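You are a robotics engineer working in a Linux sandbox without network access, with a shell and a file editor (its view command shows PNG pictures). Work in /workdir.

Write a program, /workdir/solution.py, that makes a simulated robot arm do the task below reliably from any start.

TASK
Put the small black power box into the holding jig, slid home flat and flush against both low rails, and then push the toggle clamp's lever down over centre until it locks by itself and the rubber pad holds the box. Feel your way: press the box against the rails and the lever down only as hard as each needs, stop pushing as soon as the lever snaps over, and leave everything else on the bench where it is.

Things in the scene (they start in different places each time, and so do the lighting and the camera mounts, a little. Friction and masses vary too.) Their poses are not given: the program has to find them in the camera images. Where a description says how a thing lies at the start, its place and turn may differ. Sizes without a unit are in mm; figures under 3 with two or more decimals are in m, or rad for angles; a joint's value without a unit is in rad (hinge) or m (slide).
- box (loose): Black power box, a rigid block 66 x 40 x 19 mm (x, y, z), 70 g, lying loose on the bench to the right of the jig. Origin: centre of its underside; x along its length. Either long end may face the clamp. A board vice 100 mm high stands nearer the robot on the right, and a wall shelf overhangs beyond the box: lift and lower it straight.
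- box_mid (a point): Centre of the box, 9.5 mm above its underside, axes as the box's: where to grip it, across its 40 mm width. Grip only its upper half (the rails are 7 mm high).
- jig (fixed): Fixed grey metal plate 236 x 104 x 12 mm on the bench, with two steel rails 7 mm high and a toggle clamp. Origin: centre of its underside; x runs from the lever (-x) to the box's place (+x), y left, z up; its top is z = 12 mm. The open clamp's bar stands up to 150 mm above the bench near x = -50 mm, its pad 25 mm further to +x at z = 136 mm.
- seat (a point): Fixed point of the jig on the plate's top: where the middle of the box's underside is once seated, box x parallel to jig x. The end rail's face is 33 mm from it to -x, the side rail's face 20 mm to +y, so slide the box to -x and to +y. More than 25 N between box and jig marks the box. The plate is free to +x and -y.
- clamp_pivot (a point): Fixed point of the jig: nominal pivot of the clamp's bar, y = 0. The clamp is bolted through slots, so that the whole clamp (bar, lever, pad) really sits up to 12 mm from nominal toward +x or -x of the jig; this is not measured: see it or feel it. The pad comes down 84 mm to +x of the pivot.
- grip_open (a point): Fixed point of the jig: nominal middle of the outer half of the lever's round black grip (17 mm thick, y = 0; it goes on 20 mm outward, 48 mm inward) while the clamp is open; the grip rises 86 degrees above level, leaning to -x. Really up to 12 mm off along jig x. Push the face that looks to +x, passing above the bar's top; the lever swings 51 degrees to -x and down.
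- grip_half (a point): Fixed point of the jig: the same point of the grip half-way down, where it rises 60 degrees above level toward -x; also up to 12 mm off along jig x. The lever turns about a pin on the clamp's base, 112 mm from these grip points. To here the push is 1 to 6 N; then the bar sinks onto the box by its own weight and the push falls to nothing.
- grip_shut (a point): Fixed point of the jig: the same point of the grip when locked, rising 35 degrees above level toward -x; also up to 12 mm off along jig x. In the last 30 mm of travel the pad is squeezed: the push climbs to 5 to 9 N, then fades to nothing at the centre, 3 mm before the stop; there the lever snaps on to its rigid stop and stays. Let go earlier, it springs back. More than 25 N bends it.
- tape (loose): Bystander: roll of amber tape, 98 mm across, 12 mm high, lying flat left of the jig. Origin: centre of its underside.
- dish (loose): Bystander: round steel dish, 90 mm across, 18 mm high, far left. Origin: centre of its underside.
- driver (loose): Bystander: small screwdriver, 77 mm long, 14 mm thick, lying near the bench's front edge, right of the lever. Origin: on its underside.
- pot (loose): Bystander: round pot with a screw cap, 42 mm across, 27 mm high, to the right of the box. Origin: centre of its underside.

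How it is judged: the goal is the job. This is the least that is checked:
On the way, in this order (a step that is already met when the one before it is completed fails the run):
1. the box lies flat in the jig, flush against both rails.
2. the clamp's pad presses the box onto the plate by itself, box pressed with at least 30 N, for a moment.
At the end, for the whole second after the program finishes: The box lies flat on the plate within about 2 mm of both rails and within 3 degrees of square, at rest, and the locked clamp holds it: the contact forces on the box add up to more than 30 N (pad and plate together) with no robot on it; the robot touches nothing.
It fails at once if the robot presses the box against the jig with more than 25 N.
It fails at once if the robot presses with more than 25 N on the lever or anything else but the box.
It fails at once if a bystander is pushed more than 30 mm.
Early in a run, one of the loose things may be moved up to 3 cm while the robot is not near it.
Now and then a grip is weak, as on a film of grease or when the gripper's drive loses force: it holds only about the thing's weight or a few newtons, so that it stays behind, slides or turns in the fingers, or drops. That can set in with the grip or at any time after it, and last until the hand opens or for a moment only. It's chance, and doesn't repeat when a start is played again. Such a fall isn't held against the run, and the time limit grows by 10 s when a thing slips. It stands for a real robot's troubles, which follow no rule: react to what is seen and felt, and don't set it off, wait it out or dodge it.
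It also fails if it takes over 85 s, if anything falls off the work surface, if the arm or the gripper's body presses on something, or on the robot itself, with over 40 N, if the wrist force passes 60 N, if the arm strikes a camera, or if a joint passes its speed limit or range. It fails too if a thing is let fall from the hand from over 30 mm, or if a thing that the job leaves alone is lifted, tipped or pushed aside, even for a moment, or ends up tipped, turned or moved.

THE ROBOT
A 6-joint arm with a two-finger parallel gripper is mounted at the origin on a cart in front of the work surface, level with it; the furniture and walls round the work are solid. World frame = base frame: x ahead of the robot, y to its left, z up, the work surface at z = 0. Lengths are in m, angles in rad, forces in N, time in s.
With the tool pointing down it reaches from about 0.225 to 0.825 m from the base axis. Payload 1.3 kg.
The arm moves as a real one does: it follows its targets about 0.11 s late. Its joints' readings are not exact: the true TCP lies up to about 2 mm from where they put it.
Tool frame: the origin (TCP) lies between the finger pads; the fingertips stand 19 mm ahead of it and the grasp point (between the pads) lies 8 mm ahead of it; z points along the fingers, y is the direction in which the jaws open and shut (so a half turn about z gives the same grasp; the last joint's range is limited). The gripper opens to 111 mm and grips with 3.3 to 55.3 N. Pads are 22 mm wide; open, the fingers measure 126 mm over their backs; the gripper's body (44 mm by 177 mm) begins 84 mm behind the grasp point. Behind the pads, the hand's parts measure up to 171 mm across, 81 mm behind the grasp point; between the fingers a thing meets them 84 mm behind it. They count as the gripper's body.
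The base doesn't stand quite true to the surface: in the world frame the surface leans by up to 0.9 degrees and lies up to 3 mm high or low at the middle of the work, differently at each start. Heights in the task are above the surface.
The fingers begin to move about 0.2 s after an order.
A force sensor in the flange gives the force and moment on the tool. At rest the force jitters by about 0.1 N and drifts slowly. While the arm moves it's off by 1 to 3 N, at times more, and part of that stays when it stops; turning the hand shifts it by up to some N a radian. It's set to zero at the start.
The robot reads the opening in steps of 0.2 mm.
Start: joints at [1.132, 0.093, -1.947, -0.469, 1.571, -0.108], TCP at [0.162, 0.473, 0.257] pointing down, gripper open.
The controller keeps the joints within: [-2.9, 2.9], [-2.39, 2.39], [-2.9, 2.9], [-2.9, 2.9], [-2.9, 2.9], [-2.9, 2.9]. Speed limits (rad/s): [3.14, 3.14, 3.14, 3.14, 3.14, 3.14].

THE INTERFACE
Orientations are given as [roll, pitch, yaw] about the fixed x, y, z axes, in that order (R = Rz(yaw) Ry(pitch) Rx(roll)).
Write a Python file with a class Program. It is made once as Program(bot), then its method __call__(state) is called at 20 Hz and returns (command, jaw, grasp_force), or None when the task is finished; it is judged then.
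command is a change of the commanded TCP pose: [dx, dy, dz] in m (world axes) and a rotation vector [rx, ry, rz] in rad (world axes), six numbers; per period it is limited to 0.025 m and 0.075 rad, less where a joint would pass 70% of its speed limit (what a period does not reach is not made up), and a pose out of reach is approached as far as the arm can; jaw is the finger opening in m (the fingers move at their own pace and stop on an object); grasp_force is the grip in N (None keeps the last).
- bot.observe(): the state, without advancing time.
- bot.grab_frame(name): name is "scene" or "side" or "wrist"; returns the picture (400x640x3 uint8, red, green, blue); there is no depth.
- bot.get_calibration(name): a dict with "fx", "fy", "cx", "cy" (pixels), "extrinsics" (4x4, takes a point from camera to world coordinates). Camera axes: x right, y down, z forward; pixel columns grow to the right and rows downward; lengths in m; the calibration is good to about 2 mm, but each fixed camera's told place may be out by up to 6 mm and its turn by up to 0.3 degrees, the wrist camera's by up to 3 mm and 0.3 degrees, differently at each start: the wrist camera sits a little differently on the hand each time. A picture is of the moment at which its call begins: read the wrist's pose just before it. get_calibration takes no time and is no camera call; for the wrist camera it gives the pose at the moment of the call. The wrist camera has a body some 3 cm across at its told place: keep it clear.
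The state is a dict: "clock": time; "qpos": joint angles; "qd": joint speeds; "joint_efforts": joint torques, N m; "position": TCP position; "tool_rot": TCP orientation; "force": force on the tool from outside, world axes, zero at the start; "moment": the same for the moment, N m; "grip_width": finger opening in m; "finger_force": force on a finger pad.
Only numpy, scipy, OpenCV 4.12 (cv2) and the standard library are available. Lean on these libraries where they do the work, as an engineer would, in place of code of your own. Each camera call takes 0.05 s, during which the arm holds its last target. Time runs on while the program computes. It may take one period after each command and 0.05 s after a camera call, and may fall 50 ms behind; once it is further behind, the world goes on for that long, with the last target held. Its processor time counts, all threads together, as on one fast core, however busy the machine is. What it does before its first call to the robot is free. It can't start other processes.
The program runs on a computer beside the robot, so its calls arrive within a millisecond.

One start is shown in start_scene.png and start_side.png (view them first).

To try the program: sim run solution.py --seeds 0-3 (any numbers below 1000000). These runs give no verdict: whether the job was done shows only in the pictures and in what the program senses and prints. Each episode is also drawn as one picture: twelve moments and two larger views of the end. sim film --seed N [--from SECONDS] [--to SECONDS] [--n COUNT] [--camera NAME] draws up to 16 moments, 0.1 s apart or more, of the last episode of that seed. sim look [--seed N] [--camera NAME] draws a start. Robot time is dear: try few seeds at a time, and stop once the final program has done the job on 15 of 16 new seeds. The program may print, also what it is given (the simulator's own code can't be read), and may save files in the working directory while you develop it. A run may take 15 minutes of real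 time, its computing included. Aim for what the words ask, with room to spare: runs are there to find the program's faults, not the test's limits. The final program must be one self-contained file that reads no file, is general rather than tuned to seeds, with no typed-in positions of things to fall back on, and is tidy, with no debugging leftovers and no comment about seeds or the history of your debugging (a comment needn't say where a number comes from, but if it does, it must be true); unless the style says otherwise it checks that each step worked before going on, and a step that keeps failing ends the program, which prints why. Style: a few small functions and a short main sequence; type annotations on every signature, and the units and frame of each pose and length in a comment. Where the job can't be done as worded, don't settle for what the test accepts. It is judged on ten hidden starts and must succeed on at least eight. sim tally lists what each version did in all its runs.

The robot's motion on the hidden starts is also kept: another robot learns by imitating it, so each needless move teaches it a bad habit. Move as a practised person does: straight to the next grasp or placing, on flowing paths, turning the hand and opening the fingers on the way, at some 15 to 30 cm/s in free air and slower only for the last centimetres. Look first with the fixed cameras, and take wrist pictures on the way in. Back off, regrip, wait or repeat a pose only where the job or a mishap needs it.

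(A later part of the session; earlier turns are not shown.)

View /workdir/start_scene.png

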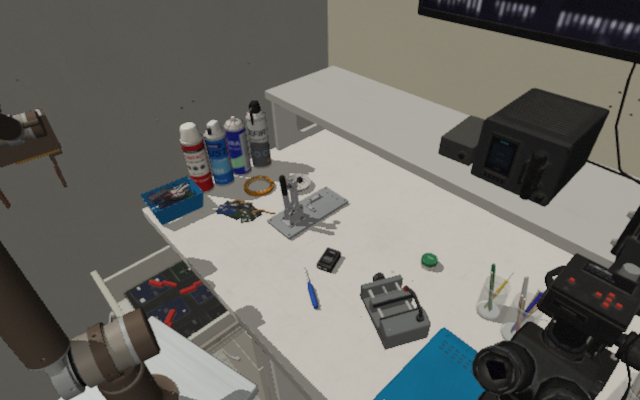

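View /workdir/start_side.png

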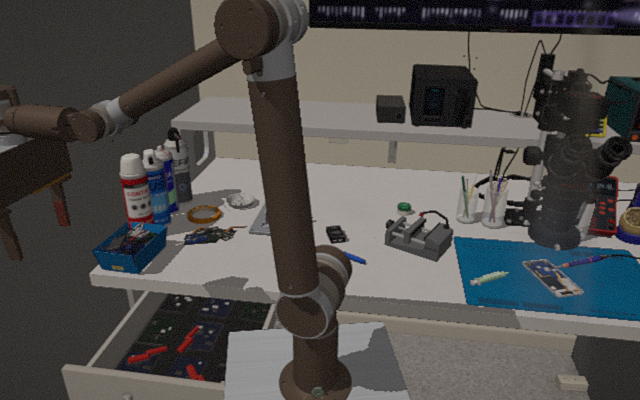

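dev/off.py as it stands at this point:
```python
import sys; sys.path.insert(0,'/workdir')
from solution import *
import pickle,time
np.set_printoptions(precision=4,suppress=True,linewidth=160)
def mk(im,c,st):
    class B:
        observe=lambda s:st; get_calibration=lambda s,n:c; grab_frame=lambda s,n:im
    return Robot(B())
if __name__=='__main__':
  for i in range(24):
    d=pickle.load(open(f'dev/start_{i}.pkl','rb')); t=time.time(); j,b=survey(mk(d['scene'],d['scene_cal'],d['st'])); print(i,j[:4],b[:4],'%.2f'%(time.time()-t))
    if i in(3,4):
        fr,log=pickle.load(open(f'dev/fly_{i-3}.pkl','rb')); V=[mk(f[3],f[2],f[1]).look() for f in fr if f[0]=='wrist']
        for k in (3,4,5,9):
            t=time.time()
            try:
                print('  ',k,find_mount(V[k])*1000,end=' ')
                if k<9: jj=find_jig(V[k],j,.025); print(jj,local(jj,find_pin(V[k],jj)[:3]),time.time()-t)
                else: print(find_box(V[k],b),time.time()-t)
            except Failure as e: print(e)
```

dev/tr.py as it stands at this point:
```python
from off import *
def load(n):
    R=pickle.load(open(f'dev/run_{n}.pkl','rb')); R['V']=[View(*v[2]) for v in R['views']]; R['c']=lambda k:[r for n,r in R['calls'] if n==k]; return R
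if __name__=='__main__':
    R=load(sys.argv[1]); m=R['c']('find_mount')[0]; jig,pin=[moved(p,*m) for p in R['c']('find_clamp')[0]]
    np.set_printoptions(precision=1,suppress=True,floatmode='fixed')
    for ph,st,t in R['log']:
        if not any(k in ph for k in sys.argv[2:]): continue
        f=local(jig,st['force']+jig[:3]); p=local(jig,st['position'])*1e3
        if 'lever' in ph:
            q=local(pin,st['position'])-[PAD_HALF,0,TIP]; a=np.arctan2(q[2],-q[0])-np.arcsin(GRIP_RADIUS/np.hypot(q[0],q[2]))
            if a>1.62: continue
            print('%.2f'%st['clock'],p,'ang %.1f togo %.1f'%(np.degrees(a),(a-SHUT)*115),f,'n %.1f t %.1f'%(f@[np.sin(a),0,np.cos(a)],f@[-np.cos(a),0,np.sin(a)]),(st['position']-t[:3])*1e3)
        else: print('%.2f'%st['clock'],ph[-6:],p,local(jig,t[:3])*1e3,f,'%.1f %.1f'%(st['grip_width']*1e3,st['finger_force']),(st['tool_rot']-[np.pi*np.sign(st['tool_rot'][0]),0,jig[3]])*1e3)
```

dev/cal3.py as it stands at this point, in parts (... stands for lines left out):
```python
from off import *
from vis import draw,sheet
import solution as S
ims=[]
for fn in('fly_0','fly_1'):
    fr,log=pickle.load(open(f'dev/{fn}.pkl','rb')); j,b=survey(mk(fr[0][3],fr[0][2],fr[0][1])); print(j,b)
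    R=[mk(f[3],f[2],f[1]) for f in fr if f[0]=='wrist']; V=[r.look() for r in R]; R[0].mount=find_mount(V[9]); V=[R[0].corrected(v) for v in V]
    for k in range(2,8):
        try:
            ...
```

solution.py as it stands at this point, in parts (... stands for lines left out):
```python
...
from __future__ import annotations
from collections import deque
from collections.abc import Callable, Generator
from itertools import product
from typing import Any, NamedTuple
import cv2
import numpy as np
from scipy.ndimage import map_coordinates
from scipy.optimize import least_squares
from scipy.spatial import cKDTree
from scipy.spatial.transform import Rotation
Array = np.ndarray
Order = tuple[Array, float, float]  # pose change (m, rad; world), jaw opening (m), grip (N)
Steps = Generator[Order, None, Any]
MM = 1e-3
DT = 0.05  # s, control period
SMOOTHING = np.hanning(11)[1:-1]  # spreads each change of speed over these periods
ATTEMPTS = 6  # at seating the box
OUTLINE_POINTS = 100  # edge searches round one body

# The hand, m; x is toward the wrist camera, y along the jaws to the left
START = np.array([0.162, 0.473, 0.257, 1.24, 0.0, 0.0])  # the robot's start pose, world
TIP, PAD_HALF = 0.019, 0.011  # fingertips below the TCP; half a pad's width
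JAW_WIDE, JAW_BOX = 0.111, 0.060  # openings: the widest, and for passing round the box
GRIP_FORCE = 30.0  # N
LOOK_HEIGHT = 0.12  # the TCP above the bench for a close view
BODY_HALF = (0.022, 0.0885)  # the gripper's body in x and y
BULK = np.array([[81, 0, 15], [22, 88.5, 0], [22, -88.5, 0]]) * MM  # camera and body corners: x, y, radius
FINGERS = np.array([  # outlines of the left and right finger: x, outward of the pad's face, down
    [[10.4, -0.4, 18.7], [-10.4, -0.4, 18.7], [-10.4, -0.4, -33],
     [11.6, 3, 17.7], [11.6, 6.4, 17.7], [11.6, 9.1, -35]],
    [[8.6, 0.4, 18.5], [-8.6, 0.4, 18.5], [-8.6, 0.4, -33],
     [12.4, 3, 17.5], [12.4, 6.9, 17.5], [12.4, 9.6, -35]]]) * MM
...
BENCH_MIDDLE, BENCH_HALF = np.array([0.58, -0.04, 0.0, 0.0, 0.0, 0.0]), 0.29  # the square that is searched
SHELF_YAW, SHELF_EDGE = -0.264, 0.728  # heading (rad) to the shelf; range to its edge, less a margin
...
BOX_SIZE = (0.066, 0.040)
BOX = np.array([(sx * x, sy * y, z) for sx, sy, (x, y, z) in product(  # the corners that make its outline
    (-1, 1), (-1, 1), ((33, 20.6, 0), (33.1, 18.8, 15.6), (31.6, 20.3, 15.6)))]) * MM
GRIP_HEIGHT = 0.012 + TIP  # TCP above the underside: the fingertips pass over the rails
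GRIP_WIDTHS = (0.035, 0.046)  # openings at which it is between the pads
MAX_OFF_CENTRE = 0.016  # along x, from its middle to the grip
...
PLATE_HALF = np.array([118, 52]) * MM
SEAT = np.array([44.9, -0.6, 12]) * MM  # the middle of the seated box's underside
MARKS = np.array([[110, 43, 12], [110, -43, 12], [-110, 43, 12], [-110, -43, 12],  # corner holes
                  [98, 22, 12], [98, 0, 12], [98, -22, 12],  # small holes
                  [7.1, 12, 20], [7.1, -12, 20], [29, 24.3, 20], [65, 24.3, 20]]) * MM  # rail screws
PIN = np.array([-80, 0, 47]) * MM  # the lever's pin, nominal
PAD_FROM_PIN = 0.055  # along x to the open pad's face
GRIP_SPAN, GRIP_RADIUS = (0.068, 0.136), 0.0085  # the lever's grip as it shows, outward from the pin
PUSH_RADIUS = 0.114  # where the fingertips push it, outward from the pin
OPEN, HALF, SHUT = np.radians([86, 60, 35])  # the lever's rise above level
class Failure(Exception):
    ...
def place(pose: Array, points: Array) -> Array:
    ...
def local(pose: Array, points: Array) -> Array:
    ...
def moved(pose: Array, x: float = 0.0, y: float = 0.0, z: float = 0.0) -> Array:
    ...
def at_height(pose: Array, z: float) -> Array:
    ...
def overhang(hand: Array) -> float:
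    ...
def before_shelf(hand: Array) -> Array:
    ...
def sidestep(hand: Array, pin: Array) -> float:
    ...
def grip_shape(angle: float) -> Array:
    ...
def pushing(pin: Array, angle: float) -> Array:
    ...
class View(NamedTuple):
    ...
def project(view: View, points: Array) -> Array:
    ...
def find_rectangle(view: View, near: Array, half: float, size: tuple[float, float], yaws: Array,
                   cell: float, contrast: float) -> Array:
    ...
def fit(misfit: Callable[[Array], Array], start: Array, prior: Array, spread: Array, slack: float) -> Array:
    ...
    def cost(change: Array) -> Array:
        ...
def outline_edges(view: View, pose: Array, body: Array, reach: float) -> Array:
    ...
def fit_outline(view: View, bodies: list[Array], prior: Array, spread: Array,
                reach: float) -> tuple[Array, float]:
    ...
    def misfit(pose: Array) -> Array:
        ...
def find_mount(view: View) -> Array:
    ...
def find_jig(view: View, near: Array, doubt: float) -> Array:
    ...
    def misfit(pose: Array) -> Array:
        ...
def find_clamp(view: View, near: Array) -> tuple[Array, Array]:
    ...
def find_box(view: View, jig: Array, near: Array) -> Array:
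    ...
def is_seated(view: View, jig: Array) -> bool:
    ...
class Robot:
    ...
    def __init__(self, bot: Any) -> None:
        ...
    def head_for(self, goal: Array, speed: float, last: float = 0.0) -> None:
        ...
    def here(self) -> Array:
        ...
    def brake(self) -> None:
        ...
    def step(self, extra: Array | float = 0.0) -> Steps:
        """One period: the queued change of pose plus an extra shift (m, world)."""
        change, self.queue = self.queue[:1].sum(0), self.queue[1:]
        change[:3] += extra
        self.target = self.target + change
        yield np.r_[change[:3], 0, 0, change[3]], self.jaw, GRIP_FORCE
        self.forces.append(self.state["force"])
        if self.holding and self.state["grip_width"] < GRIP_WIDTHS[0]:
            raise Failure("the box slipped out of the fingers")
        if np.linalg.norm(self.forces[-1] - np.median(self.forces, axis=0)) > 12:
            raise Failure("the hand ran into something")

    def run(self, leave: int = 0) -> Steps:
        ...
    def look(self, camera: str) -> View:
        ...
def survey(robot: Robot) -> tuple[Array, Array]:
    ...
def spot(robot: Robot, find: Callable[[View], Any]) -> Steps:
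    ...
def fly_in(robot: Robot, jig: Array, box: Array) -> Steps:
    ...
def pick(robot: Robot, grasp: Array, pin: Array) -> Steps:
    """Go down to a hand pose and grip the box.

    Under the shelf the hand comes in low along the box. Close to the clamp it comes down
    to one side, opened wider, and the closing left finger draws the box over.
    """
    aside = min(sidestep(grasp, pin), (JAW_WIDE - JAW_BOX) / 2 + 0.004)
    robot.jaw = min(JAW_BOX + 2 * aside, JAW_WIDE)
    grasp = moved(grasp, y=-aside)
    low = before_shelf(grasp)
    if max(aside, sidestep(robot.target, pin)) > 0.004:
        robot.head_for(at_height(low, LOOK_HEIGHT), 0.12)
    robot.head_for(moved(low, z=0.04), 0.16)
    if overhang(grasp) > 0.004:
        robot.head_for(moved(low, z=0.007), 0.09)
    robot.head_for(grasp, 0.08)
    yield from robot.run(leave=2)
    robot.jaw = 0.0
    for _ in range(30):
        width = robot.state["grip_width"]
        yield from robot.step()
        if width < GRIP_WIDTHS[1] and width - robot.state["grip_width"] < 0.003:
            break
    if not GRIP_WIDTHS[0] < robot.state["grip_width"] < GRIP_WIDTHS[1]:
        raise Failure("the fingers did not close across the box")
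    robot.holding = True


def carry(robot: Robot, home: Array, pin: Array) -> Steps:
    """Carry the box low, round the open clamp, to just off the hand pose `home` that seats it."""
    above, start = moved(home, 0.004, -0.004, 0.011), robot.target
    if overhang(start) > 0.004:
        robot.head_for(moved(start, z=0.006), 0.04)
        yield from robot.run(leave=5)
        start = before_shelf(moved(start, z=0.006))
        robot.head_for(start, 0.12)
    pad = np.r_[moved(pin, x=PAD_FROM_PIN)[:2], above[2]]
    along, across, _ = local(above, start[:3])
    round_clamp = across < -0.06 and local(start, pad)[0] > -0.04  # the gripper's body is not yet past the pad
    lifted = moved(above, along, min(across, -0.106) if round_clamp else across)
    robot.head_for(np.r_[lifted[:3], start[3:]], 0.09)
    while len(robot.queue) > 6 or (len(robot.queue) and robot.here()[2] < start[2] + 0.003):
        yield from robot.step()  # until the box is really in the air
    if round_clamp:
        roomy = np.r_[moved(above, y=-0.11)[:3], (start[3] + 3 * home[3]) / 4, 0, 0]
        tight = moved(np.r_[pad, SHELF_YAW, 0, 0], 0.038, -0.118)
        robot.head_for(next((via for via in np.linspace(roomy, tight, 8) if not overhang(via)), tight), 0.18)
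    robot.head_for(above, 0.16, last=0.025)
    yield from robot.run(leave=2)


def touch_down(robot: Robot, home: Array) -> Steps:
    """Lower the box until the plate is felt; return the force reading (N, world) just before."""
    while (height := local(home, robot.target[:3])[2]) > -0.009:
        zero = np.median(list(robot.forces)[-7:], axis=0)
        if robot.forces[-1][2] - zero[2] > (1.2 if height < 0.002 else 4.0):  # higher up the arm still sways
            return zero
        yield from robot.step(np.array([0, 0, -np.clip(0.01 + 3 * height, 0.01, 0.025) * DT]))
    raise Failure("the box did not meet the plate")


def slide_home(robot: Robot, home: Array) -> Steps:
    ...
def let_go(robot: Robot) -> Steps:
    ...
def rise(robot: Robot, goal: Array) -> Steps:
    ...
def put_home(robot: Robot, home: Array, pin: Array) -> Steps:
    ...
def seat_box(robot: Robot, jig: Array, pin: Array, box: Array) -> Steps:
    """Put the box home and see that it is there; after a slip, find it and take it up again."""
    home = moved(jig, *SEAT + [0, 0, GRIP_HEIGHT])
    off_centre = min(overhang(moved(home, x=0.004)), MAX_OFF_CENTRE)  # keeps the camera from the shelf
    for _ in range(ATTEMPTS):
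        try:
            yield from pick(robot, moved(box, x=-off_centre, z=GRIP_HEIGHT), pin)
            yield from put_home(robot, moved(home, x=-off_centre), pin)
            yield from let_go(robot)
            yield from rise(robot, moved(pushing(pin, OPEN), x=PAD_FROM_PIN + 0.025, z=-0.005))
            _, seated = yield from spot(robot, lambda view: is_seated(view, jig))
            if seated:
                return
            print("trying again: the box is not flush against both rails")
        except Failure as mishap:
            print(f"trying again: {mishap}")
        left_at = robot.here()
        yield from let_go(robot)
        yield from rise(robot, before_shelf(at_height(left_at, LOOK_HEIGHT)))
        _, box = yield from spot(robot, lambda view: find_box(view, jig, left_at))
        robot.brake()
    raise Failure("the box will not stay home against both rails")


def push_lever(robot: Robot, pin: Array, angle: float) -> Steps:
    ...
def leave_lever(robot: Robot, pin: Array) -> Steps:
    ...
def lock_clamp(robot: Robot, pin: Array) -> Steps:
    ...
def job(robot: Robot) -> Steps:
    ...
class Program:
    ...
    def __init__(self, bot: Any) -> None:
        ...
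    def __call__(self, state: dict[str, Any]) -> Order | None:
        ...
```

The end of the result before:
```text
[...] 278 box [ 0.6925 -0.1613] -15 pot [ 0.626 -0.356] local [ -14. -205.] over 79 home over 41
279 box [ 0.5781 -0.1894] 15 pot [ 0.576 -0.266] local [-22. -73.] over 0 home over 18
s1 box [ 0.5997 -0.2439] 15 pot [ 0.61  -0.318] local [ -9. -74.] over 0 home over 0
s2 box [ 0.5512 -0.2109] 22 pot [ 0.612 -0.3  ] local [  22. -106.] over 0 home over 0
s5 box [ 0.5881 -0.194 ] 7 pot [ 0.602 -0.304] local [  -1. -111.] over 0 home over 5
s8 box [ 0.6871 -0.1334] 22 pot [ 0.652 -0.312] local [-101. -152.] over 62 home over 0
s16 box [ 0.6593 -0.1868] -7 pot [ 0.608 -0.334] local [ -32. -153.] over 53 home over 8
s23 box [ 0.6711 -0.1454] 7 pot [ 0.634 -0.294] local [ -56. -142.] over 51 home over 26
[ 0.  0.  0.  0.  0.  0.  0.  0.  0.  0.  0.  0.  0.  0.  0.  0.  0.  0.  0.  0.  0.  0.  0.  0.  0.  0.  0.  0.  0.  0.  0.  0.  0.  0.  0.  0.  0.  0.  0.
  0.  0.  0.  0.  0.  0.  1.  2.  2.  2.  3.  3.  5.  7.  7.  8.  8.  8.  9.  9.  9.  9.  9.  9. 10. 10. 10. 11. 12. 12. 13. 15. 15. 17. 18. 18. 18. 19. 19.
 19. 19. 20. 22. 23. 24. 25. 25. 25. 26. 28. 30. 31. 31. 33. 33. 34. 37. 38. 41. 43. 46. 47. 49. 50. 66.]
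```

```bash
cd /workdir && cat > dev/c2.py <<'E'
import sys; sys.path.insert(0,'dev')
from off import *
import glob
L=pickle.load(open('dev/lay.pkl','rb'))
print(np.sort([1000*overhang(moved(j,*SEAT+[.004,0,0])) for n,j,b,p in L if n[0]=='s']).round())
print([(n,round(1000*overhang(moved(j,*SEAT+[.004,0,0])))) for n,j,b,p in L if overhang(moved(j,*SEAT+[.004,0,0]))>.036])
for f in glob.glob('dev/run_*.pkl'):
    R=pickle.load(open(f,'rb')); C=dict(R['calls'][::-1])
    try:
        jig=C['find_clamp'][0]; box=moved(C['find_box'],*C['find_mount'])
    except Exception as e: continue
    P=np.array([st['position'] for ph,st,t in R['log'] if ph.endswith('pick') and st['grip_width']>.055])
    if not len(P): continue
    l=local(box,P); l=l[l[:,2]<.019+.019+.004]
    print(f[8:14],'home over %.0f'%(1000*overhang(moved(jig,*SEAT+[.004,0,0]))),'lat',(l[:,1].min()*1000).round(1) if len(l) else '',(l[:,1].max()*1000).round(1) if len(l) else '')
E
python3 dev/c2.py
```

```text
[ 0.  0.  0.  0.  0.  0.  0.  0.  0.  0.  0.  0.  2.  3.  5.  8. 10. 11. 12. 13. 17. 24. 25. 26.]
[('203', 43), ('206', 50), ('210', 46), ('221', 47), ('238', 49), ('258', 38), ('263', 37), ('274', 66), ('278', 41)]
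141f84 home over 10 lat -0.3 -0.0
99f0cf home over 0 lat -2.5 57.4
570184 home over 6 lat -1.1 1.5
cfe1b2 home over 12 lat -1.8 203.4
7e23ab home over 22 lat -1.5 0.5
1ef519 home over 5 lat -2.5 75.9
```

```bash
cd /workdir && cat > dev/p.py <<'E'
exec(open('dev/ed.py').read())
rep('JAW_WIDE, JAW_BOX = 0.111, 0.060','JAW_WIDE, JAW_BOX = 0.111, 0.056')
rep('(JAW_WIDE - JAW_BOX) / 2 + 0.004)','(JAW_WIDE - JAW_BOX) / 2 + 0.002)')
rep('''        if np.linalg.norm(self.forces[-1] - np.median(self.forces, axis=0)) > 12:
            raise Failure("the hand ran into something")
''','''        force, usual = self.forces[-1], np.median(self.forces, axis=0)
        if np.linalg.norm(force - usual) > 12 and np.linalg.norm(force) > np.linalg.norm(usual):
            self.forces.extend([force] * self.forces.maxlen)  # one knock is reported once
            raise Failure("the hand ran into something")
''')
a=s.index('def carry('); b=s.index('def touch_down(')
s=s[:a]+'''def carry(robot: Robot, home: Array, pin: Array) -> Steps:
    """Lift the box above the pot's height and carry it round the open clamp to just off the hand pose `home`."""
    above, start = moved(home, 0.004, -0.004, 0.011), robot.target
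    high = moved(above, z=0.013)
    if overhang(start) > 0.004:
        robot.head_for(moved(start, z=0.006), 0.04)
        yield from robot.run(leave=5)
        start = before_shelf(moved(start, z=0.006))
        robot.head_for(start, 0.12)
    pad = np.r_[moved(pin, x=PAD_FROM_PIN)[:2], high[2]]
    along, across, _ = local(high, start[:3])
    round_clamp = across < -0.06 and local(start, pad)[0] > -0.04  # the gripper's body is not yet past the pad
    lifted = np.r_[moved(high, along, min(across, -0.106) if round_clamp else across)[:3], start[3:]]
    robot.head_for(lifted, 0.12)
    while len(robot.queue) > 6 or (len(robot.queue) and robot.here()[2] < start[2] + 0.003):
        yield from robot.step()  # until the box is really in the air
    via = (lifted + 3 * high) / 4
    if round_clamp:
        roomy = np.r_[moved(high, y=-0.11)[:3], via[3:]]
        tight = moved(np.r_[pad, SHELF_YAW, 0, 0], 0.038, -0.118)
        via = next((pose for pose in np.linspace(roomy, tight, 8) if not overhang(pose)), tight)
    robot.head_for(via, 0.18)
    robot.head_for(above, 0.16, last=0.025)
    yield from robot.run(leave=2)


'''+s[b:]
rep('''        except Failure as mishap:
            print(''','''        except Failure as mishap:
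            if robot.holding and robot.state["grip_width"] > GRIP_WIDTHS[0] and robot.here()[2] > home[2] + 0.015:
                raise  # too high to let go
            print(''')
open('solution.py','w').write(s)
E
python3 dev/p.py && python3 -c "import solution" && cat solution.py dev/hook.py > dev/t.py && for s in 107 245 274 277; do sim run dev/t.py --seeds $s; done
```

```text
seed 107: ran (17.65 s)
  peaks (forces smoothed over 0.04 s; joint_speed as a share of its limit): {'wrist_N': 7.96, 'joint_speed': 0.29}
  printed:
       survey (array([ 0.606 , -0.05  ,  0.    ,  0.1571]), array([ 0.5977, -0.3102,  0.    , -0.5236])) 214 ms
    0.00 fly_in [0.159  0.4694 0.2528]
       find_clamp (array([ 0.6093, -0.0415, -0.0005,  0.1432, -0.0001, -0.0003]), array([ 0.5291, -0.0532,  0.0465,  0.1432, -0.0001, -0.0003])) 156 ms
       find_box [ 0.5843 -0.3292  0.0014 -0.5266  0.      0.    ] 80 ms
       find_mount [ 0.0012 -0.0001 -0.0005] 52 ms
    4.40 seat_box/pick [ 0.5695 -0.2837  0.129 ]
    6.00 seat_box/put_home/carry [ 0.5781 -0.3285  0.0325]
    8.95 seat_box/put_home/slide_home/touch_down [ 0.6519 -0.0436  0.0538]
    9.75 seat_box/put_home/slide_home [ 0.655  -0.0404  0.0428]
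    10.55 seat_box/let_go [ 0.6483 -0.037   0.0438]
    10.85 seat_box/rise [ 0.6463 -0.033   0.0419]
    11.50 lock_clamp [ 0.6369 -0.0405  0.1025]
    12.55 lock_clamp/push_lever [ 0.5502 -0.0511  0.1802]
    15.15 lock_clamp/leave_lever [ 0.4536 -0.0631  0.1403]
    done: the box is home and the clamp is locked
    16.35  [ 0.4919 -0.0589  0.1734]
    saved 570184
seed 107 drawn, picture: /workdir/pics/film_59_107.png
1 run
seed 245: ran (18.75 s)
  peaks (forces smoothed over 0.04 s; joint_speed as a share of its limit): {'wrist_N': 9.31, 'joint_speed': 0.2}
  printed:
       survey (array([0.618 , 0.01  , 0.    , 0.1047]), array([ 0.6411, -0.322 ,  0.    ,  0.2618])) 166 ms
    0.00 fly_in [0.1612 0.4686 0.2528]
       find_clamp (array([ 0.6126,  0.0212, -0.0009,  0.127 ,  0.0003, -0.    ]), array([ 0.5416,  0.013 ,  0.0461,  0.127 ,  0.0003, -0.    ])) 120 ms
       find_box [ 0.6043 -0.3185  0.0018  0.2819  0.      0.    ] 64 ms
       find_mount [ 0.0014 -0.0026 -0.0024] 40 ms
    4.80 seat_box/pick [ 0.5696 -0.3224  0.1273]
    6.60 seat_box/put_home/carry [ 0.6074 -0.3197  0.0309]
    10.15 seat_box/put_home/slide_home/touch_down [0.6631 0.0167 0.0514]
    10.95 seat_box/put_home/slide_home [0.666  0.0186 0.0404]
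    11.75 seat_box/let_go [0.6607 0.0254 0.0409]
    12.05 seat_box/rise [0.6574 0.0292 0.0378]
    12.70 lock_clamp [0.6508 0.0211 0.1004]
    13.75 lock_clamp/push_lever [0.5636 0.0116 0.1781]
    16.30 lock_clamp/leave_lever [0.4679 0.0017 0.1391]
    done: the box is home and the clamp is locked
    17.45  [0.5049 0.0055 0.1713]
    saved b9e554
seed 245 drawn, picture: /workdir/pics/film_60_245.png
1 run
seed 274: ran (17.1 s)
  peaks (forces smoothed over 0.04 s; joint_speed as a share of its limit): {'wrist_N': 9.27, 'joint_speed': 0.29}
  printed:
       survey (array([ 0.638 , -0.05  ,  0.    ,  0.2618]), array([ 0.6718, -0.1829,  0.    ,  0.2618])) 220 ms
    0.00 fly_in [0.163  0.4679 0.2528]
       find_clamp (array([ 0.6291, -0.0572,  0.0027,  0.216 ,  0.0001, -0.0001]), array([ 0.5506, -0.075 ,  0.0497,  0.216 ,  0.0001, -0.0001])) 91 ms
       find_box [ 0.6356 -0.1896  0.0042  0.2291  0.      0.    ] 68 ms
       find_mount [ 0.0021 -0.0003 -0.0004] 40 ms
    4.15 seat_box/pick [ 0.6111 -0.1929  0.142 ]
    5.70 seat_box/put_home/carry [ 0.6222 -0.1933  0.0353]
    8.45 seat_box/put_home/slide_home/touch_down [ 0.6636 -0.0596  0.057 ]
    9.10 seat_box/put_home/slide_home [ 0.6666 -0.0548  0.0475]
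    9.90 seat_box/let_go [ 0.6604 -0.0518  0.0481]
    10.20 seat_box/rise [ 0.6579 -0.0481  0.0455]
    10.90 lock_clamp [ 0.6434 -0.0559  0.1004]
    11.95 lock_clamp/push_lever [ 0.5728 -0.0732  0.1845]
    14.60 lock_clamp/leave_lever [ 0.4756 -0.0905  0.1424]
    done: the box is home and the clamp is locked
    15.80  [ 0.5149 -0.0829  0.1773]
    saved 0c76e7
seed 274 drawn, picture: /workdir/pics/film_61_274.png
1 run
seed 277: ran (19.15 s)
  peaks (forces smoothed over 0.04 s; joint_speed as a share of its limit): {'wrist_N': 9.51, 'joint_speed': 0.23}
  printed:
       survey (array([ 0.606 ,  0.018 ,  0.    , -0.2618]), array([ 0.6143, -0.3154,  0.    , -0.1309])) 198 ms
    0.00 fly_in [0.1589 0.4695 0.2528]
       find_clamp (array([ 0.6115,  0.0298,  0.001 , -0.2788,  0.0009,  0.0003]), array([ 0.536 ,  0.0496,  0.0481, -0.2788,  0.0009,  0.0003])) 130 ms
       find_box [ 0.6276 -0.3208 -0.0004 -0.1637  0.      0.    ] 77 ms
       find_mount [ 0.001  -0.0021 -0.0009] 49 ms
    4.75 seat_box/pick [ 0.5718 -0.291   0.1279]
    6.90 seat_box/put_home/carry [ 0.6281 -0.323   0.03  ]
    10.55 seat_box/put_home/slide_home/touch_down [0.6569 0.0071 0.0548]
    11.05 seat_box/put_home/slide_home [0.6592 0.009  0.0469]
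    12.10 seat_box/let_go [0.6568 0.0158 0.0477]
    12.40 seat_box/rise [0.6553 0.0205 0.0463]
    13.00 lock_clamp [0.645  0.0215 0.0969]
    14.10 lock_clamp/push_lever [0.5559 0.0406 0.1813]
    16.65 lock_clamp/leave_lever [0.4623 0.0672 0.1419]
    done: the box is home and the clamp is locked
    17.85  [0.4993 0.0578 0.1739]
    saved 480172
seed 277 drawn, picture: /workdir/pics/film_62_277.png
1 run
```

View /workdir/pics/film_59_107.png

```bash
cd /workdir && for i in 570184 b9e554 480172; do python3 dev/tr.py $i pick carry | awk 'NR%2==0'; echo; done
```

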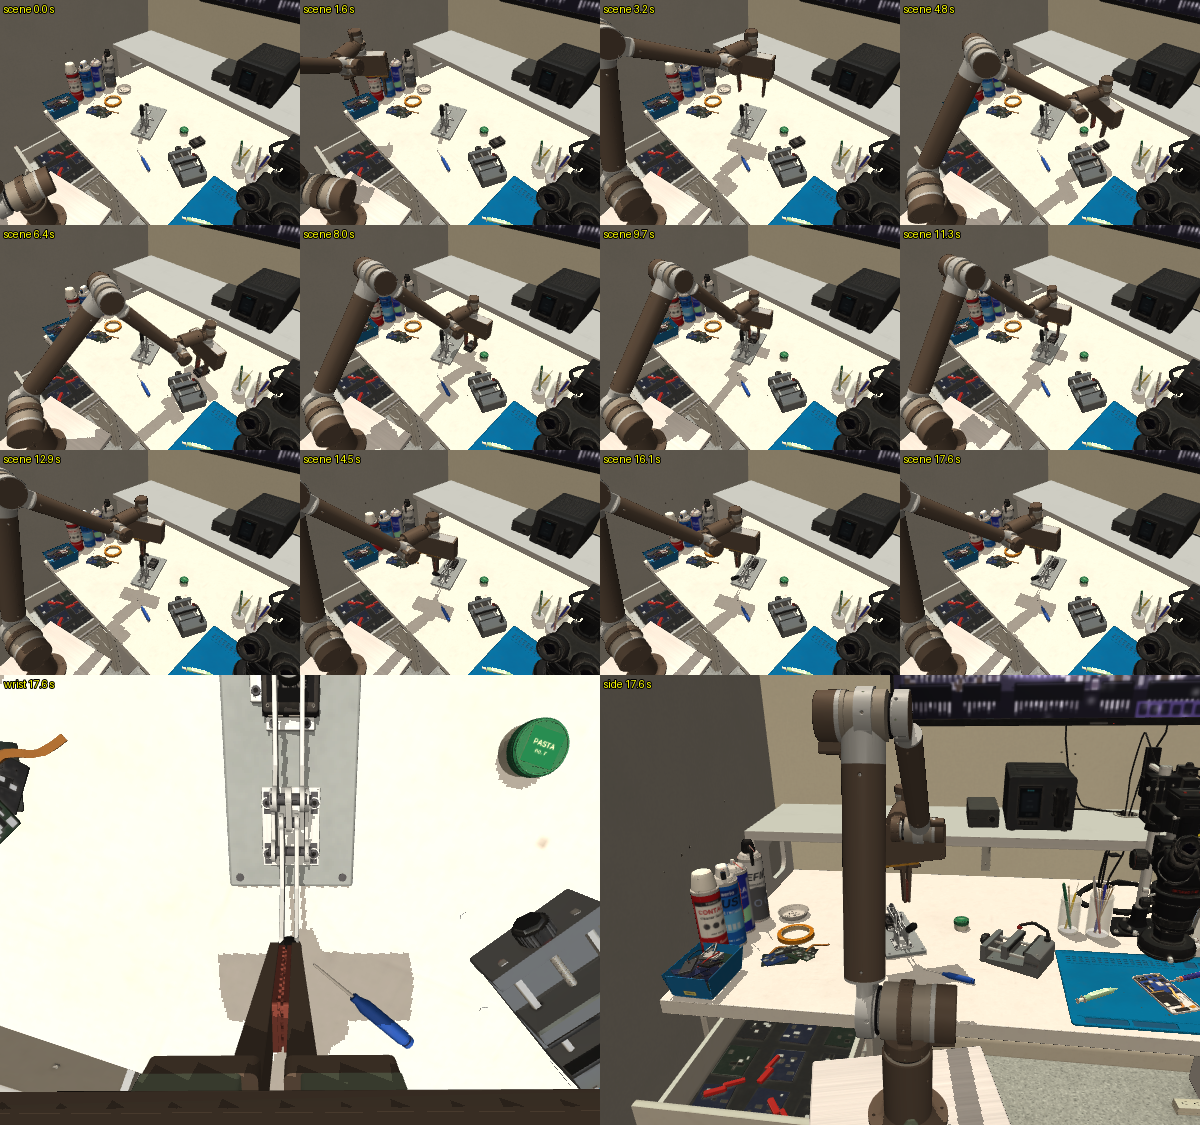

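```text
4.50 x/pick [ -74.4 -240.8  126.0] [ -70.0 -245.1  122.9] [-3.9  1.5 -0.5] 56.0 0.0 [  -5.1    7.1 -624.5]
4.60 x/pick [ -70.8 -243.6  124.8] [ -70.8 -250.5  116.6] [-2.9  1.3  0.3] 56.0 0.0 [   0.5    1.0 -640.6]
4.70 x/pick [ -68.9 -246.5  120.0] [ -72.7 -256.0  106.5] [-2.7  1.3 -0.3] 56.0 0.0 [   6.8   -0.3 -654.2]
4.80 x/pick [ -69.3 -251.0  111.8] [ -75.2 -261.9   93.5] [-3.2  1.1  0.7] 56.0 0.0 [   6.1   -0.9 -661.3]
4.90 x/pick [ -70.2 -257.2  101.1] [ -77.5 -267.2   80.4] [-3.3  1.5  0.8] 56.0 0.0 [   3.9   -3.3 -663.8]
5.00 x/pick [ -72.1 -264.4   89.1] [ -78.9 -270.4   68.8] [-3.1  1.0  0.5] 56.0 0.0 [   2.2   -5.9 -665.6]
5.10 x/pick [ -76.0 -270.6   76.5] [ -79.3 -271.4   58.7] [-3.3  1.6  0.6] 56.0 0.0 [   1.3   -4.8 -670.4]
5.20 x/pick [ -81.1 -276.3   64.7] [ -79.0 -271.6   49.5] [-3.3  1.4 -0.0] 56.0 0.0 [  -3.4   -2.0 -677.7]
5.30 x/pick [ -79.6 -274.3   54.8] [ -77.5 -272.8   41.6] [-3.3  1.7  0.2] 56.0 0.0 [   3.1   -1.8 -674.9]
5.40 x/pick [ -78.2 -273.0   45.8] [ -74.8 -275.0   36.2] [-2.1  1.4 -0.0] 56.0 0.0 [  -2.4    0.2 -670.2]
5.50 x/pick [ -77.7 -271.1   36.2] [ -72.6 -276.7   33.6] [-3.3  1.4 -0.2] 56.0 0.0 [   1.1    8.4 -668.4]
5.60 x/pick [ -75.0 -273.3   32.6] [ -71.8 -277.3   32.9] [-3.6  1.5 -0.6] 56.0 0.0 [   2.6    7.2 -668.6]
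5.70 x/pick [ -72.7 -276.1   32.8] [ -71.8 -277.4   32.8] [-2.8  1.0  0.2] 56.0 0.0 [   2.3    2.3 -669.4]
5.80 x/pick [ -72.4 -277.7   33.0] [ -71.8 -277.4   32.8] [-3.2  1.2 -0.4] 56.0 0.0 [   1.4    0.6 -670.5]
5.90 x/pick [ -72.7 -278.8   33.3] [ -71.8 -277.4   32.8] [-3.2  1.7 -0.4] 46.3 0.0 [   0.8   -0.2 -672.0]
6.00 /carry [ -73.0 -279.5   33.4] [ -71.8 -277.4   32.9] [-3.4  1.7  0.1] 40.6 30.0 [   0.2   -0.5 -673.1]
6.10 /carry [ -73.1 -279.7   33.4] [ -71.8 -277.4   33.5] [-3.2  1.9  0.0] 40.6 30.0 [   1.5   -0.6 -674.2]
6.20 /carry [ -73.1 -279.7   33.4] [ -71.8 -277.4   35.3] [-3.1  1.4 -0.4] 40.6 30.0 [  -1.5   -0.5 -673.3]
6.30 /carry [ -72.9 -279.5   33.5] [ -71.8 -277.3   37.4] [-3.8  1.3  0.1] 40.6 30.0 [  -5.6    0.4 -671.7]
6.40 /carry [ -72.9 -279.1   33.6] [ -72.9 -276.5   38.7] [-3.7  1.0  1.2] 40.6 30.0 [  -7.2    3.0 -670.7]
6.50 /carry [ -73.1 -277.9   33.9] [ -75.5 -274.4   40.7] [-3.5  1.4 -1.8] 40.6 30.0 [  -5.1    6.3 -671.2]
6.60 /carry [ -73.1 -276.7   38.0] [ -78.2 -272.3   46.3] [-2.3  1.5 -0.7] 40.6 30.0 [  -2.2    1.8 -670.9]
6.70 /carry [ -75.8 -274.1   42.7] [ -79.2 -271.5   55.2] [-3.4  1.7 -1.6] 40.6 30.0 [  -1.6    1.2 -670.9]
6.80 /carry [ -77.5 -272.4   51.2] [ -78.9 -270.5   62.9] [-2.9  1.7 -0.8] 40.6 30.0 [  -1.0   -0.2 -669.9]
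6.90 /carry [ -77.9 -272.0   60.7] [ -76.6 -265.4   66.4] [-2.6  0.8 -0.6] 40.6 30.0 [  -1.1   -2.8 -669.0]
7.00 /carry [ -77.2 -269.7   66.5] [ -71.3 -253.8   67.0] [-4.1  0.5 -0.6] 40.6 30.0 [  -2.7   -3.5 -661.9]
7.10 /carry [ -73.8 -260.5   67.7] [ -64.2 -238.1   67.0] [-3.2  1.8 -1.0] 40.6 30.0 [  -1.6   -1.2 -640.2]
7.20 /carry [ -68.0 -245.1   66.7] [ -56.6 -221.4   67.0] [-3.8  1.7 -1.8] 40.6 30.0 [   0.1    4.5 -604.5]
7.30 /carry [ -60.0 -228.2   66.7] [ -49.1 -204.7   67.0] [-3.2  1.3 -0.7] 40.6 30.0 [   0.6    3.6 -562.5]
7.40 /carry [ -51.9 -211.6   67.2] [ -41.5 -188.0   67.0] [-3.6  0.7 -1.3] 40.6 30.0 [   0.5    1.9 -520.3]
7.50 /carry [ -44.3 -195.0   67.3] [ -33.9 -171.4   67.0] [-2.9  0.4 -0.5] 40.6 30.0 [   0.4    1.3 -478.4]
7.60 /carry [ -36.8 -178.5   67.4] [ -26.4 -154.7   67.0] [-2.8  0.5 -0.3] 40.6 30.0 [   0.3    0.8 -436.8]
7.70 /carry [ -29.3 -162.0   67.4] [ -18.8 -138.0   67.0] [-3.1  2.3 -0.7] 40.6 30.0 [   0.2    0.5 -395.2]
7.80 /carry [ -21.7 -145.5   67.5] [ -11.3 -121.3   67.0] [-2.8 -0.3 -1.0] 40.6 30.0 [   0.2    0.2 -353.5]
7.90 /carry [ -14.2 -129.0   67.5] [  -3.7 -104.7   67.0] [-2.4  1.0 -1.0] 40.6 30.0 [   0.2    0.2 -311.9]
8.00 /carry [  -7.1 -112.1   67.5] [  3.8 -88.1  66.8] [-2.1  0.6 -0.7] 40.6 30.0 [   0.2    0.2 -270.1]
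8.10 /carry [ -0.5 -95.1  67.5] [ 11.1 -72.1  66.0] [-3.1  0.1 -1.7] 40.6 30.0 [   0.3    0.2 -228.3]
8.20 /carry [  6.6 -78.6  68.3] [ 18.0 -56.9  64.0] [-2.5 -0.8 -1.5] 40.6 30.0 [   0.0   -1.5 -187.5]
8.30 /carry [ 15.7 -64.0  70.2] [ 24.4 -42.8  61.4] [-2.1  0.3 -0.1] 40.6 30.0 [  -1.7   -8.5 -148.4]
8.40 /carry [ 22.0 -49.2  66.3] [ 29.7 -31.0  59.1] [-2.7 -0.4 -1.1] 40.6 30.0 [  -0.9   -5.1 -111.8]
8.50 /carry [ 27.6 -35.5  62.3] [ 33.6 -22.5  57.5] [-2.4 -0.1 -1.3] 40.6 30.0 [  0.5  -2.1 -78.6]
8.60 /carry [ 32.7 -23.1  59.5] [ 36.4 -16.2  56.3] [-2.4 -0.1 -1.6] 40.6 30.0 [  2.0  -0.8 -50.2]
8.70 /carry [ 37.1 -11.6  57.5] [ 38.9 -10.7  55.2] [-1.5  0.4  0.1] 40.6 30.0 [ 10.4  -2.4 -27.9]
8.80 /carry [ 38.2 -11.6  56.2] [40.7 -6.7 54.4] [-2.0 -0.6 -0.7] 40.6 30.0 [ -5.6   2.3 -17.2]
8.90 /carry [40.2 -8.8 55.2] [41.5 -4.9 54.1] [-2.1  0.1 -0.7] 40.6 30.0 [  5.3  -0.8 -11.8]

4.90 x/pick [ -87.3 -340.1  127.8] [ -85.3 -345.7  124.2] [ 2.1 -2.6  0.1] 56.0 0.0 [ -0.8   3.9 124.6]
5.00 x/pick [ -84.6 -343.1  126.3] [ -84.8 -348.4  117.7] [ 2.3 -2.0  0.7] 56.0 0.0 [  0.7  -1.4 131.5]
5.10 x/pick [ -83.5 -346.5  121.7] [ -83.6 -347.1  105.8] [ 1.9 -1.5  0.8] 56.0 0.0 [  1.6  -4.4 135.4]
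5.20 x/pick [ -83.1 -349.8  113.3] [ -82.0 -344.0   90.6] [ 2.6 -2.5 -0.2] 56.0 0.0 [ -5.0  -0.6 138.4]
5.30 x/pick [ -79.4 -348.9  102.2] [ -80.8 -341.5   76.2] [ 2.0 -2.7  0.5] 56.0 0.0 [ -3.0 -13.1 141.8]
5.40 x/pick [ -80.2 -347.5   86.1] [ -80.2 -340.5   64.6] [ 2.4 -2.4  0.4] 56.0 0.0 [ -5.1  -4.1 146.0]
5.50 x/pick [ -79.7 -346.1   73.2] [ -80.1 -340.3   54.9] [ 2.4 -2.5  0.7] 56.0 0.0 [ -6.2  -2.8 149.0]
5.60 x/pick [ -79.7 -344.1   61.5] [ -78.9 -340.1   46.6] [ 2.4 -1.9  0.4] 56.0 0.0 [ -3.9  -1.7 151.1]
5.70 x/pick [ -79.3 -342.7   51.8] [ -75.3 -339.5   41.0] [ 1.7 -2.7  0.4] 56.0 0.0 [ -2.5  -0.4 153.1]
5.80 x/pick [ -77.9 -340.9   43.8] [ -69.1 -338.5   38.1] [ 2.1 -2.8 -0.1] 56.0 0.0 [ -0.3   2.0 153.9]
5.90 x/pick [ -74.7 -337.4   36.6] [ -61.9 -337.4   36.3] [ 1.4 -2.3 -0.5] 56.0 0.0 [  6.3   6.4 154.5]
6.00 x/pick [ -65.8 -337.5   36.7] [ -55.8 -336.5   34.8] [ 2.1 -2.1  0.6] 56.0 0.0 [ -0.3   0.4 155.2]
6.10 x/pick [ -58.2 -336.6   35.8] [ -52.1 -335.9   33.9] [ 2.5 -1.3  0.1] 56.0 0.0 [ -1.0  -0.8 155.8]
6.20 x/pick [ -53.1 -335.2   34.6] [ -51.0 -335.7   33.7] [ 2.0 -2.3 -0.3] 56.0 0.0 [  0.9  -1.7 156.2]
6.30 x/pick [ -50.0 -334.1   34.2] [ -50.9 -335.7   33.6] [ 2.1 -1.8  0.4] 56.0 0.0 [  2.9  -4.1 156.9]
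6.40 x/pick [ -49.1 -333.8   34.1] [ -50.9 -335.7   33.6] [ 2.2 -2.1  0.1] 56.0 0.0 [  3.4  -4.3 157.0]
6.50 x/pick [ -49.6 -334.6   34.2] [ -50.9 -335.7   33.6] [ 2.3 -2.0  0.5] 46.3 0.0 [  1.8  -2.5 156.3]
6.60 /carry [ -49.8 -335.0   34.2] [ -50.9 -335.7   33.7] [ 2.1 -1.8  0.3] 40.6 30.0 [  1.9  -2.7 155.5]
6.70 /carry [ -49.8 -335.0   34.2] [ -50.9 -335.7   34.3] [ 2.4 -1.7  0.5] 40.6 30.0 [  2.0  -2.9 155.4]
6.80 /carry [ -49.9 -335.0   34.2] [ -50.9 -335.7   36.1] [ 2.3 -2.0  1.0] 40.6 30.0 [  2.4  -2.5 155.4]
6.90 /carry [ -50.0 -335.0   34.2] [ -51.0 -335.7   38.2] [ 2.5 -1.7  0.9] 40.6 30.0 [  3.1  -1.0 155.5]
7.00 /carry [ -50.3 -335.0   34.3] [ -52.8 -336.0   39.4] [ 2.6 -1.9  1.6] 40.6 30.0 [  4.2   0.9 155.6]
7.10 /carry [ -51.2 -334.8   34.5] [ -58.7 -336.9   39.6] [ 2.2 -1.6 -0.8] 40.6 30.0 [  5.5   3.9 155.3]
7.20 /carry [ -53.4 -334.6   37.0] [ -67.9 -338.4   40.2] [ 3.0 -1.8 -0.2] 40.6 30.0 [  4.3   2.9 158.4]
7.30 /carry [ -59.7 -333.4   38.4] [ -75.9 -339.6   43.6] [ 2.0 -1.8 -0.4] 40.6 30.0 [  3.3   2.4 162.9]
7.40 /carry [ -69.0 -334.9   40.9] [ -79.5 -340.2   51.1] [ 3.1 -1.8 -1.8] 40.6 30.0 [  3.2   2.8 162.0]
7.50 /carry [ -77.6 -341.0   47.6] [ -80.1 -340.1   59.7] [ 2.8 -1.6 -1.5] 40.6 30.0 [ -0.2   0.3 153.1]
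7.60 /carry [ -84.2 -348.3   57.5] [ -79.2 -337.5   65.2] [-0.4 -5.6 -0.1] 40.6 30.0 [-15.7  11.7 146.0]
7.70 /carry [ -79.7 -341.6   64.6] [ -76.3 -329.1   66.9] [ 2.8 -2.2  0.2] 40.6 30.0 [ -1.4  -5.6 147.6]
7.80 /carry [ -79.7 -337.6   67.7] [ -71.4 -314.7   67.0] [ 3.1 -2.5 -0.6] 40.6 30.0 [ -5.8   1.1 133.7]
7.90 /carry [ -78.0 -327.1   67.3] [ -65.7 -298.0   67.0] [ 2.8 -3.8 -0.8] 40.6 30.0 [ -4.1   7.7 108.9]
8.00 /carry [ -71.1 -309.0   66.8] [ -59.9 -281.1   67.0] [ 1.9 -2.5  0.4] 40.6 30.0 [ 2.5  3.8 82.0]
8.10 /carry [ -64.5 -291.5   67.1] [ -54.1 -264.2   67.0] [ 1.5 -2.5 -0.4] 40.6 30.0 [ 4.3  1.6 51.0]
8.20 /carry [ -58.7 -274.7   67.1] [ -48.3 -247.3   67.0] [ 2.9 -2.8 -0.9] 40.6 30.0 [ 3.8  2.2 18.7]
8.30 /carry [ -52.8 -257.8   67.1] [ -42.5 -230.3   67.0] [ 2.5 -2.5 -1.5] 40.6 30.0 [  3.4   2.5 -13.6]
8.40 /carry [ -46.9 -240.9   67.1] [ -36.7 -213.4   67.0] [ 2.8 -3.7 -1.7] 40.6 30.0 [  3.3   2.7 -46.1]
8.50 /carry [ -41.0 -224.0   67.2] [ -30.9 -196.5   67.0] [ 1.8 -3.1 -0.7] 40.6 30.0 [  3.0   2.8 -78.6]
8.60 /carry [ -35.2 -207.2   67.2] [ -25.1 -179.6   67.0] [ 2.6 -3.5  0.2] 40.6 30.0 [   2.8    2.9 -111.2]
8.70 /carry [ -29.3 -190.3   67.2] [ -19.3 -162.7   67.0] [ 2.9 -3.6 -1.1] 40.6 30.0 [   2.7    3.1 -143.7]
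8.80 /carry [ -23.4 -173.4   67.2] [ -13.5 -145.8   67.0] [ 2.5 -3.2 -0.8] 40.6 30.0 [   2.5    3.2 -176.3]
8.90 /carry [ -17.6 -156.6   67.2] [  -7.6 -129.3   66.7] [ 2.4 -3.6 -1.0] 40.6 30.0 [   2.3    3.3 -208.3]
9.00 /carry [ -11.8 -139.9   67.2] [  -1.4 -113.7   65.9] [ 1.9 -4.0 -0.4] 40.6 30.0 [   2.1    3.4 -234.4]
9.10 /carry [  -6.6 -123.4   67.2] [  5.1 -99.0  64.6] [ 2.8 -3.0 -0.8] 40.6 30.0 [   2.0    3.4 -243.6]
9.20 /carry [  -1.0 -107.7   67.7] [ 11.7 -84.7  63.0] [ 1.9 -3.9 -0.7] 40.6 30.0 [   0.4    2.0 -230.4]
9.30 /carry [  7.7 -93.1  68.0] [ 18.4 -70.4  61.4] [ 3.7 -4.3  1.2] 40.6 30.0 [  -0.7   -3.6 -203.7]
9.40 /carry [ 15.2 -78.2  65.4] [ 25.0 -56.1  59.8] [ 2.8 -2.7  0.1] 40.6 30.0 [  -0.8   -4.3 -170.0]
9.50 /carry [ 22.3 -63.4  62.8] [ 31.4 -42.2  58.2] [ 2.3 -2.6 -0.4] 40.6 30.0 [  -0.7   -3.3 -135.8]
9.60 /carry [ 28.8 -48.8  60.2] [ 36.8 -30.6  56.9] [ 2.8 -3.8  0.5] 40.6 30.0 [  -0.4   -1.4 -102.2]
9.70 /carry [ 34.9 -35.1  58.3] [ 40.7 -22.2  56.0] [ 3.1 -2.8 -0.7] 40.6 30.0 [  1.7  -1.1 -71.9]
9.80 /carry [ 39.7 -23.2  57.0] [ 43.6 -16.0  55.3] [ 2.8 -3.5 -1.2] 40.6 30.0 [  2.4  -0.7 -46.1]
9.90 /carry [ 43.3 -12.9  56.1] [ 46.1 -10.6  54.7] [ 2.2 -2.9 -0.2] 40.6 30.0 [  2.4  -0.5 -24.7]
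10.00 /carry [45.7 -9.6 55.4] [47.9 -6.7 54.2] [ 2.6 -2.6 -0.2] 40.6 30.0 [  0.6  -0.0 -14.4]
10.10 /carry [47.5 -8.7 54.9] [48.8 -4.9 54.0] [ 2.5 -2.3 -0.7] 40.6 30.0 [-1.0  0.1 -9.0]

4.85 x/pick [  49.8 -328.4  125.0] [  53.0 -330.5  121.0] [ 3.3 -0.9  0.5] 56.0 0.0 [ -3.1   3.1 132.1]
4.95 x/pick [  52.0 -332.6  123.4] [  53.7 -334.6  114.4] [ 4.0 -1.4  0.2] 56.0 0.0 [ -1.7  -0.6 136.4]
5.05 x/pick [  54.6 -331.5  118.6] [  53.9 -336.6  102.4] [ 3.6 -2.0  0.2] 56.0 0.0 [  3.3  -3.9 144.1]
5.15 x/pick [  57.4 -330.6  110.2] [  53.9 -337.8   86.9] [ 3.0 -1.2  0.5] 56.0 0.0 [  2.7  -6.8 147.2]
5.25 x/pick [  59.2 -334.8   98.4] [  53.8 -338.7   72.4] [ 3.8 -1.0  0.3] 56.0 0.0 [ -2.7 -10.2 137.5]
5.35 x/pick [  58.0 -337.4   82.3] [  53.8 -339.1   60.7] [ 3.8 -1.7 -0.8] 56.0 0.0 [ -4.4  -5.4 127.9]
5.45 x/pick [  57.9 -337.8   69.2] [  53.9 -339.2   50.9] [ 4.0 -1.7 -0.1] 56.0 0.0 [ -4.1  -5.5 122.6]
5.55 x/pick [  57.1 -337.1   57.6] [  55.1 -339.1   42.8] [ 2.5 -0.6  0.4] 56.0 0.0 [ -1.0  -4.2 120.5]
5.65 x/pick [  56.7 -337.6   47.9] [  59.0 -338.6   37.6] [ 3.1 -2.1  0.5] 56.0 0.0 [  0.1  -2.4 118.3]
5.75 x/pick [  57.4 -338.2   41.1] [  65.5 -337.9   35.4] [ 0.6 -0.9  6.3] 56.0 3.4 [ -2.5  -1.0 107.3]
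5.85 x/pick [  63.7 -342.5   40.6] [  73.1 -337.0   34.4] [ 1.4 -1.2  7.6] 56.0 3.7 [-13.7  -5.6 105.9]
5.95 x/pick [  71.1 -344.8   40.3] [  80.8 -336.1   33.4] [ 2.4 -1.9  9.2] 56.0 4.4 [-17.8  -8.6 102.0]
6.05 x/pick [  79.0 -344.8   40.1] [  88.5 -335.2   32.5] [ 2.0 -1.9  9.2] 56.0 4.7 [-19.0 -10.2 101.0]
6.15 x/pick [  87.0 -342.6   39.0] [  96.3 -334.3   31.6] [ 2.4 -1.5  7.2] 56.0 2.7 [-15.3 -10.8 102.7]
6.25 x/pick [  90.1 -336.3   30.0] [ 103.6 -333.5   30.7] [ 2.8 -1.8 -1.3] 56.0 0.1 [  5.8   2.9 105.5]
6.35 x/pick [  98.0 -336.3   29.3] [ 108.9 -332.8   30.1] [ 3.4 -2.1  0.8] 56.0 0.4 [  1.3   3.3 107.3]
6.45 x/pick [ 106.0 -334.0   30.0] [ 111.3 -332.6   29.8] [ 3.8 -2.2 -0.1] 56.0 0.0 [  2.9  -0.6 111.0]
6.55 x/pick [ 109.8 -333.1   29.6] [ 111.7 -332.5   29.7] [ 3.6 -1.9 -0.1] 56.0 0.0 [  2.0   0.1 112.6]
6.65 x/pick [ 111.5 -332.6   29.9] [ 111.7 -332.5   29.7] [ 3.5 -1.9 -0.1] 56.0 0.0 [  1.3  -0.2 113.8]
6.75 x/pick [ 111.9 -332.5   30.0] [ 111.7 -332.5   29.7] [ 3.4 -1.8 -0.0] 52.5 0.0 [  0.8  -0.0 114.3]
6.85 x/pick [ 112.0 -332.4   30.1] [ 111.7 -332.5   29.7] [ 3.4 -1.8  0.1] 40.4 30.1 [  0.4   0.1 114.4]
6.95 /carry [ 112.0 -332.4   30.1] [ 111.7 -332.5   30.0] [ 3.2 -1.9 -0.1] 40.2 30.0 [  0.3   0.1 114.5]
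7.05 /carry [ 112.0 -332.4   30.1] [ 111.7 -332.5   31.2] [ 3.4 -1.8  0.1] 40.2 30.0 [  0.4   0.3 114.5]
7.15 /carry [ 111.9 -332.4   30.1] [ 111.7 -332.5   33.3] [ 3.4 -1.8  0.1] 40.2 30.0 [  0.6   1.1 114.6]
7.25 /carry [ 111.8 -332.4   30.1] [ 111.1 -332.6   35.1] [ 3.6 -1.9  0.5] 40.2 30.0 [  1.1   2.9 114.6]
7.35 /carry [ 111.3 -332.3   30.1] [ 107.5 -333.0   35.7] [ 4.3 -1.9  0.6] 40.2 30.0 [  1.8   5.0 114.5]
7.45 /carry [ 110.3 -332.0   32.0] [  99.5 -333.9   35.7] [ 4.1 -2.0 -0.6] 40.2 30.0 [  2.0   4.8 116.1]
7.55 /carry [ 105.0 -330.8   34.3] [  88.5 -335.2   35.7] [ 4.3 -1.2 -0.1] 40.2 30.0 [  1.5   2.2 119.1]
7.65 /carry [  95.2 -331.7   34.8] [  77.0 -336.5   35.7] [ 4.5 -2.6 -0.1] 40.2 30.0 [  1.1   2.5 119.5]
7.75 /carry [  84.0 -333.2   35.1] [  66.0 -337.8   36.4] [ 3.7 -2.0 -0.7] 40.2 30.0 [  1.0   2.3 119.2]
7.85 /carry [  72.8 -334.6   35.5] [  58.0 -338.7   40.2] [ 4.0 -2.2 -0.8] 40.2 30.0 [  1.2   2.8 119.1]
7.95 /carry [  63.1 -335.8   37.5] [  54.5 -339.1   48.8] [ 3.6 -1.6 -0.6] 40.2 30.0 [  1.7   4.0 118.7]
8.05 /carry [  57.7 -337.0   44.5] [  53.8 -339.0   58.7] [ 3.4 -2.0 -1.1] 40.2 30.0 [  0.3   0.9 118.0]
8.15 /carry [  56.5 -338.3   55.7] [  53.8 -336.3   65.0] [ 3.8 -2.7 -0.3] 40.2 30.0 [ -1.9  -4.0 116.7]
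8.25 /carry [  55.7 -337.8   64.0] [  53.6 -327.3   66.9] [ 3.5 -1.5 -0.3] 40.2 30.0 [ -1.7  -4.4 115.5]
8.35 /carry [  53.9 -336.7   67.6] [  53.2 -312.1   67.0] [ 3.5 -2.2  0.1] 40.2 30.0 [ -5.0  -2.0 105.3]
8.45 /carry [  50.8 -331.6   67.4] [  52.8 -294.3   67.0] [ 2.9 -5.8 -0.0] 40.2 30.0 [-14.6   6.8  92.0]
8.55 /carry [  51.3 -307.8   66.4] [  52.3 -276.3   67.0] [ 3.4 -2.3 -1.3] 40.2 30.0 [-4.9  7.2 94.2]
8.65 /carry [  52.4 -282.1   66.6] [  51.9 -258.3   67.0] [ 4.3 -1.9 -1.4] 40.2 30.0 [ 3.0  3.9 97.7]
8.75 /carry [  51.7 -265.0   66.6] [  51.5 -240.4   67.0] [ 3.1 -2.8 -0.4] 40.2 30.0 [ 0.9  4.7 90.1]
8.85 /carry [  51.0 -249.0   66.6] [  51.0 -222.4   67.0] [ 3.4 -3.7  0.1] 40.2 30.0 [-5.2  6.1 82.1]
8.95 /carry [  50.8 -229.7   66.7] [  50.6 -204.4   67.0] [ 3.5 -2.2 -2.3] 40.2 30.0 [-1.2  4.9 76.1]
9.05 /carry [  50.5 -209.1   66.7] [  50.2 -186.5   67.0] [ 4.5 -1.3 -0.1] 40.2 30.0 [ 7.9  3.3 70.4]
9.15 /carry [  49.9 -192.6   66.7] [  49.7 -168.5   67.0] [ 3.2 -2.2  0.2] 40.2 30.0 [ 1.6  4.4 63.1]
9.25 /carry [  49.4 -174.2   66.7] [  49.3 -150.5   67.0] [ 3.1 -1.1 -0.7] 40.2 30.0 [ 3.1  4.2 56.4]
9.35 /carry [  48.6 -155.8   66.7] [  48.9 -132.7   66.9] [ 4.0 -1.9  0.3] 40.2 30.0 [ 5.0  4.2 49.6]
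9.45 /carry [  47.2 -137.8   66.7] [  48.6 -115.5   66.3] [ 4.7 -0.9 -0.8] 40.2 30.0 [ 5.7  4.3 42.8]
9.55 /carry [  45.4 -120.4   66.7] [ 48.5 -99.2  65.1] [ 2.7 -2.4 -0.7] 40.2 30.0 [ 5.4  4.6 36.6]
9.65 /carry [  45.5 -103.7   68.5] [ 48.4 -83.6  63.3] [ 3.2 -2.6 -0.4] 40.2 30.0 [ 5.5 -0.2 31.3]
9.75 /carry [ 46.5 -88.0  68.8] [ 48.4 -68.1  61.5] [ 4.0 -1.7 -0.6] 40.2 30.0 [ 4.8 -3.8 26.4]
9.85 /carry [ 47.0 -73.5  65.7] [ 48.4 -52.7  59.7] [ 3.1 -2.5 -0.9] 40.2 30.0 [ 3.0 -1.8 20.9]
9.95 /carry [ 47.7 -58.7  62.8] [ 48.4 -38.7  58.0] [ 3.6 -1.7 -0.9] 40.2 30.0 [ 2.0 -1.1 15.9]
10.05 /carry [ 48.1 -44.3  60.1] [ 48.4 -27.8  56.7] [ 3.5 -1.3 -0.9] 40.2 30.0 [ 1.6 -0.2 11.8]
10.15 /carry [ 48.3 -32.2  58.1] [ 48.4 -20.2  55.8] [ 3.6 -1.9 -0.8] 40.2 30.0 [1.1 0.3 8.5]
10.25 /carry [ 48.5 -23.4  56.8] [ 48.4 -14.0  55.1] [ 3.6 -2.4 -0.9] 40.2 30.0 [0.6 0.3 5.7]
10.35 /carry [ 48.7 -16.9  55.9] [48.4 -8.7 54.5] [ 4.0 -2.4 -0.7] 40.2 30.0 [0.1 0.2 3.2]
10.45 /carry [ 48.8 -11.3  55.2] [48.4 -5.6 54.1] [ 4.0 -2.9 -0.4] 40.2 30.0 [0.2 0.2 1.5]
```

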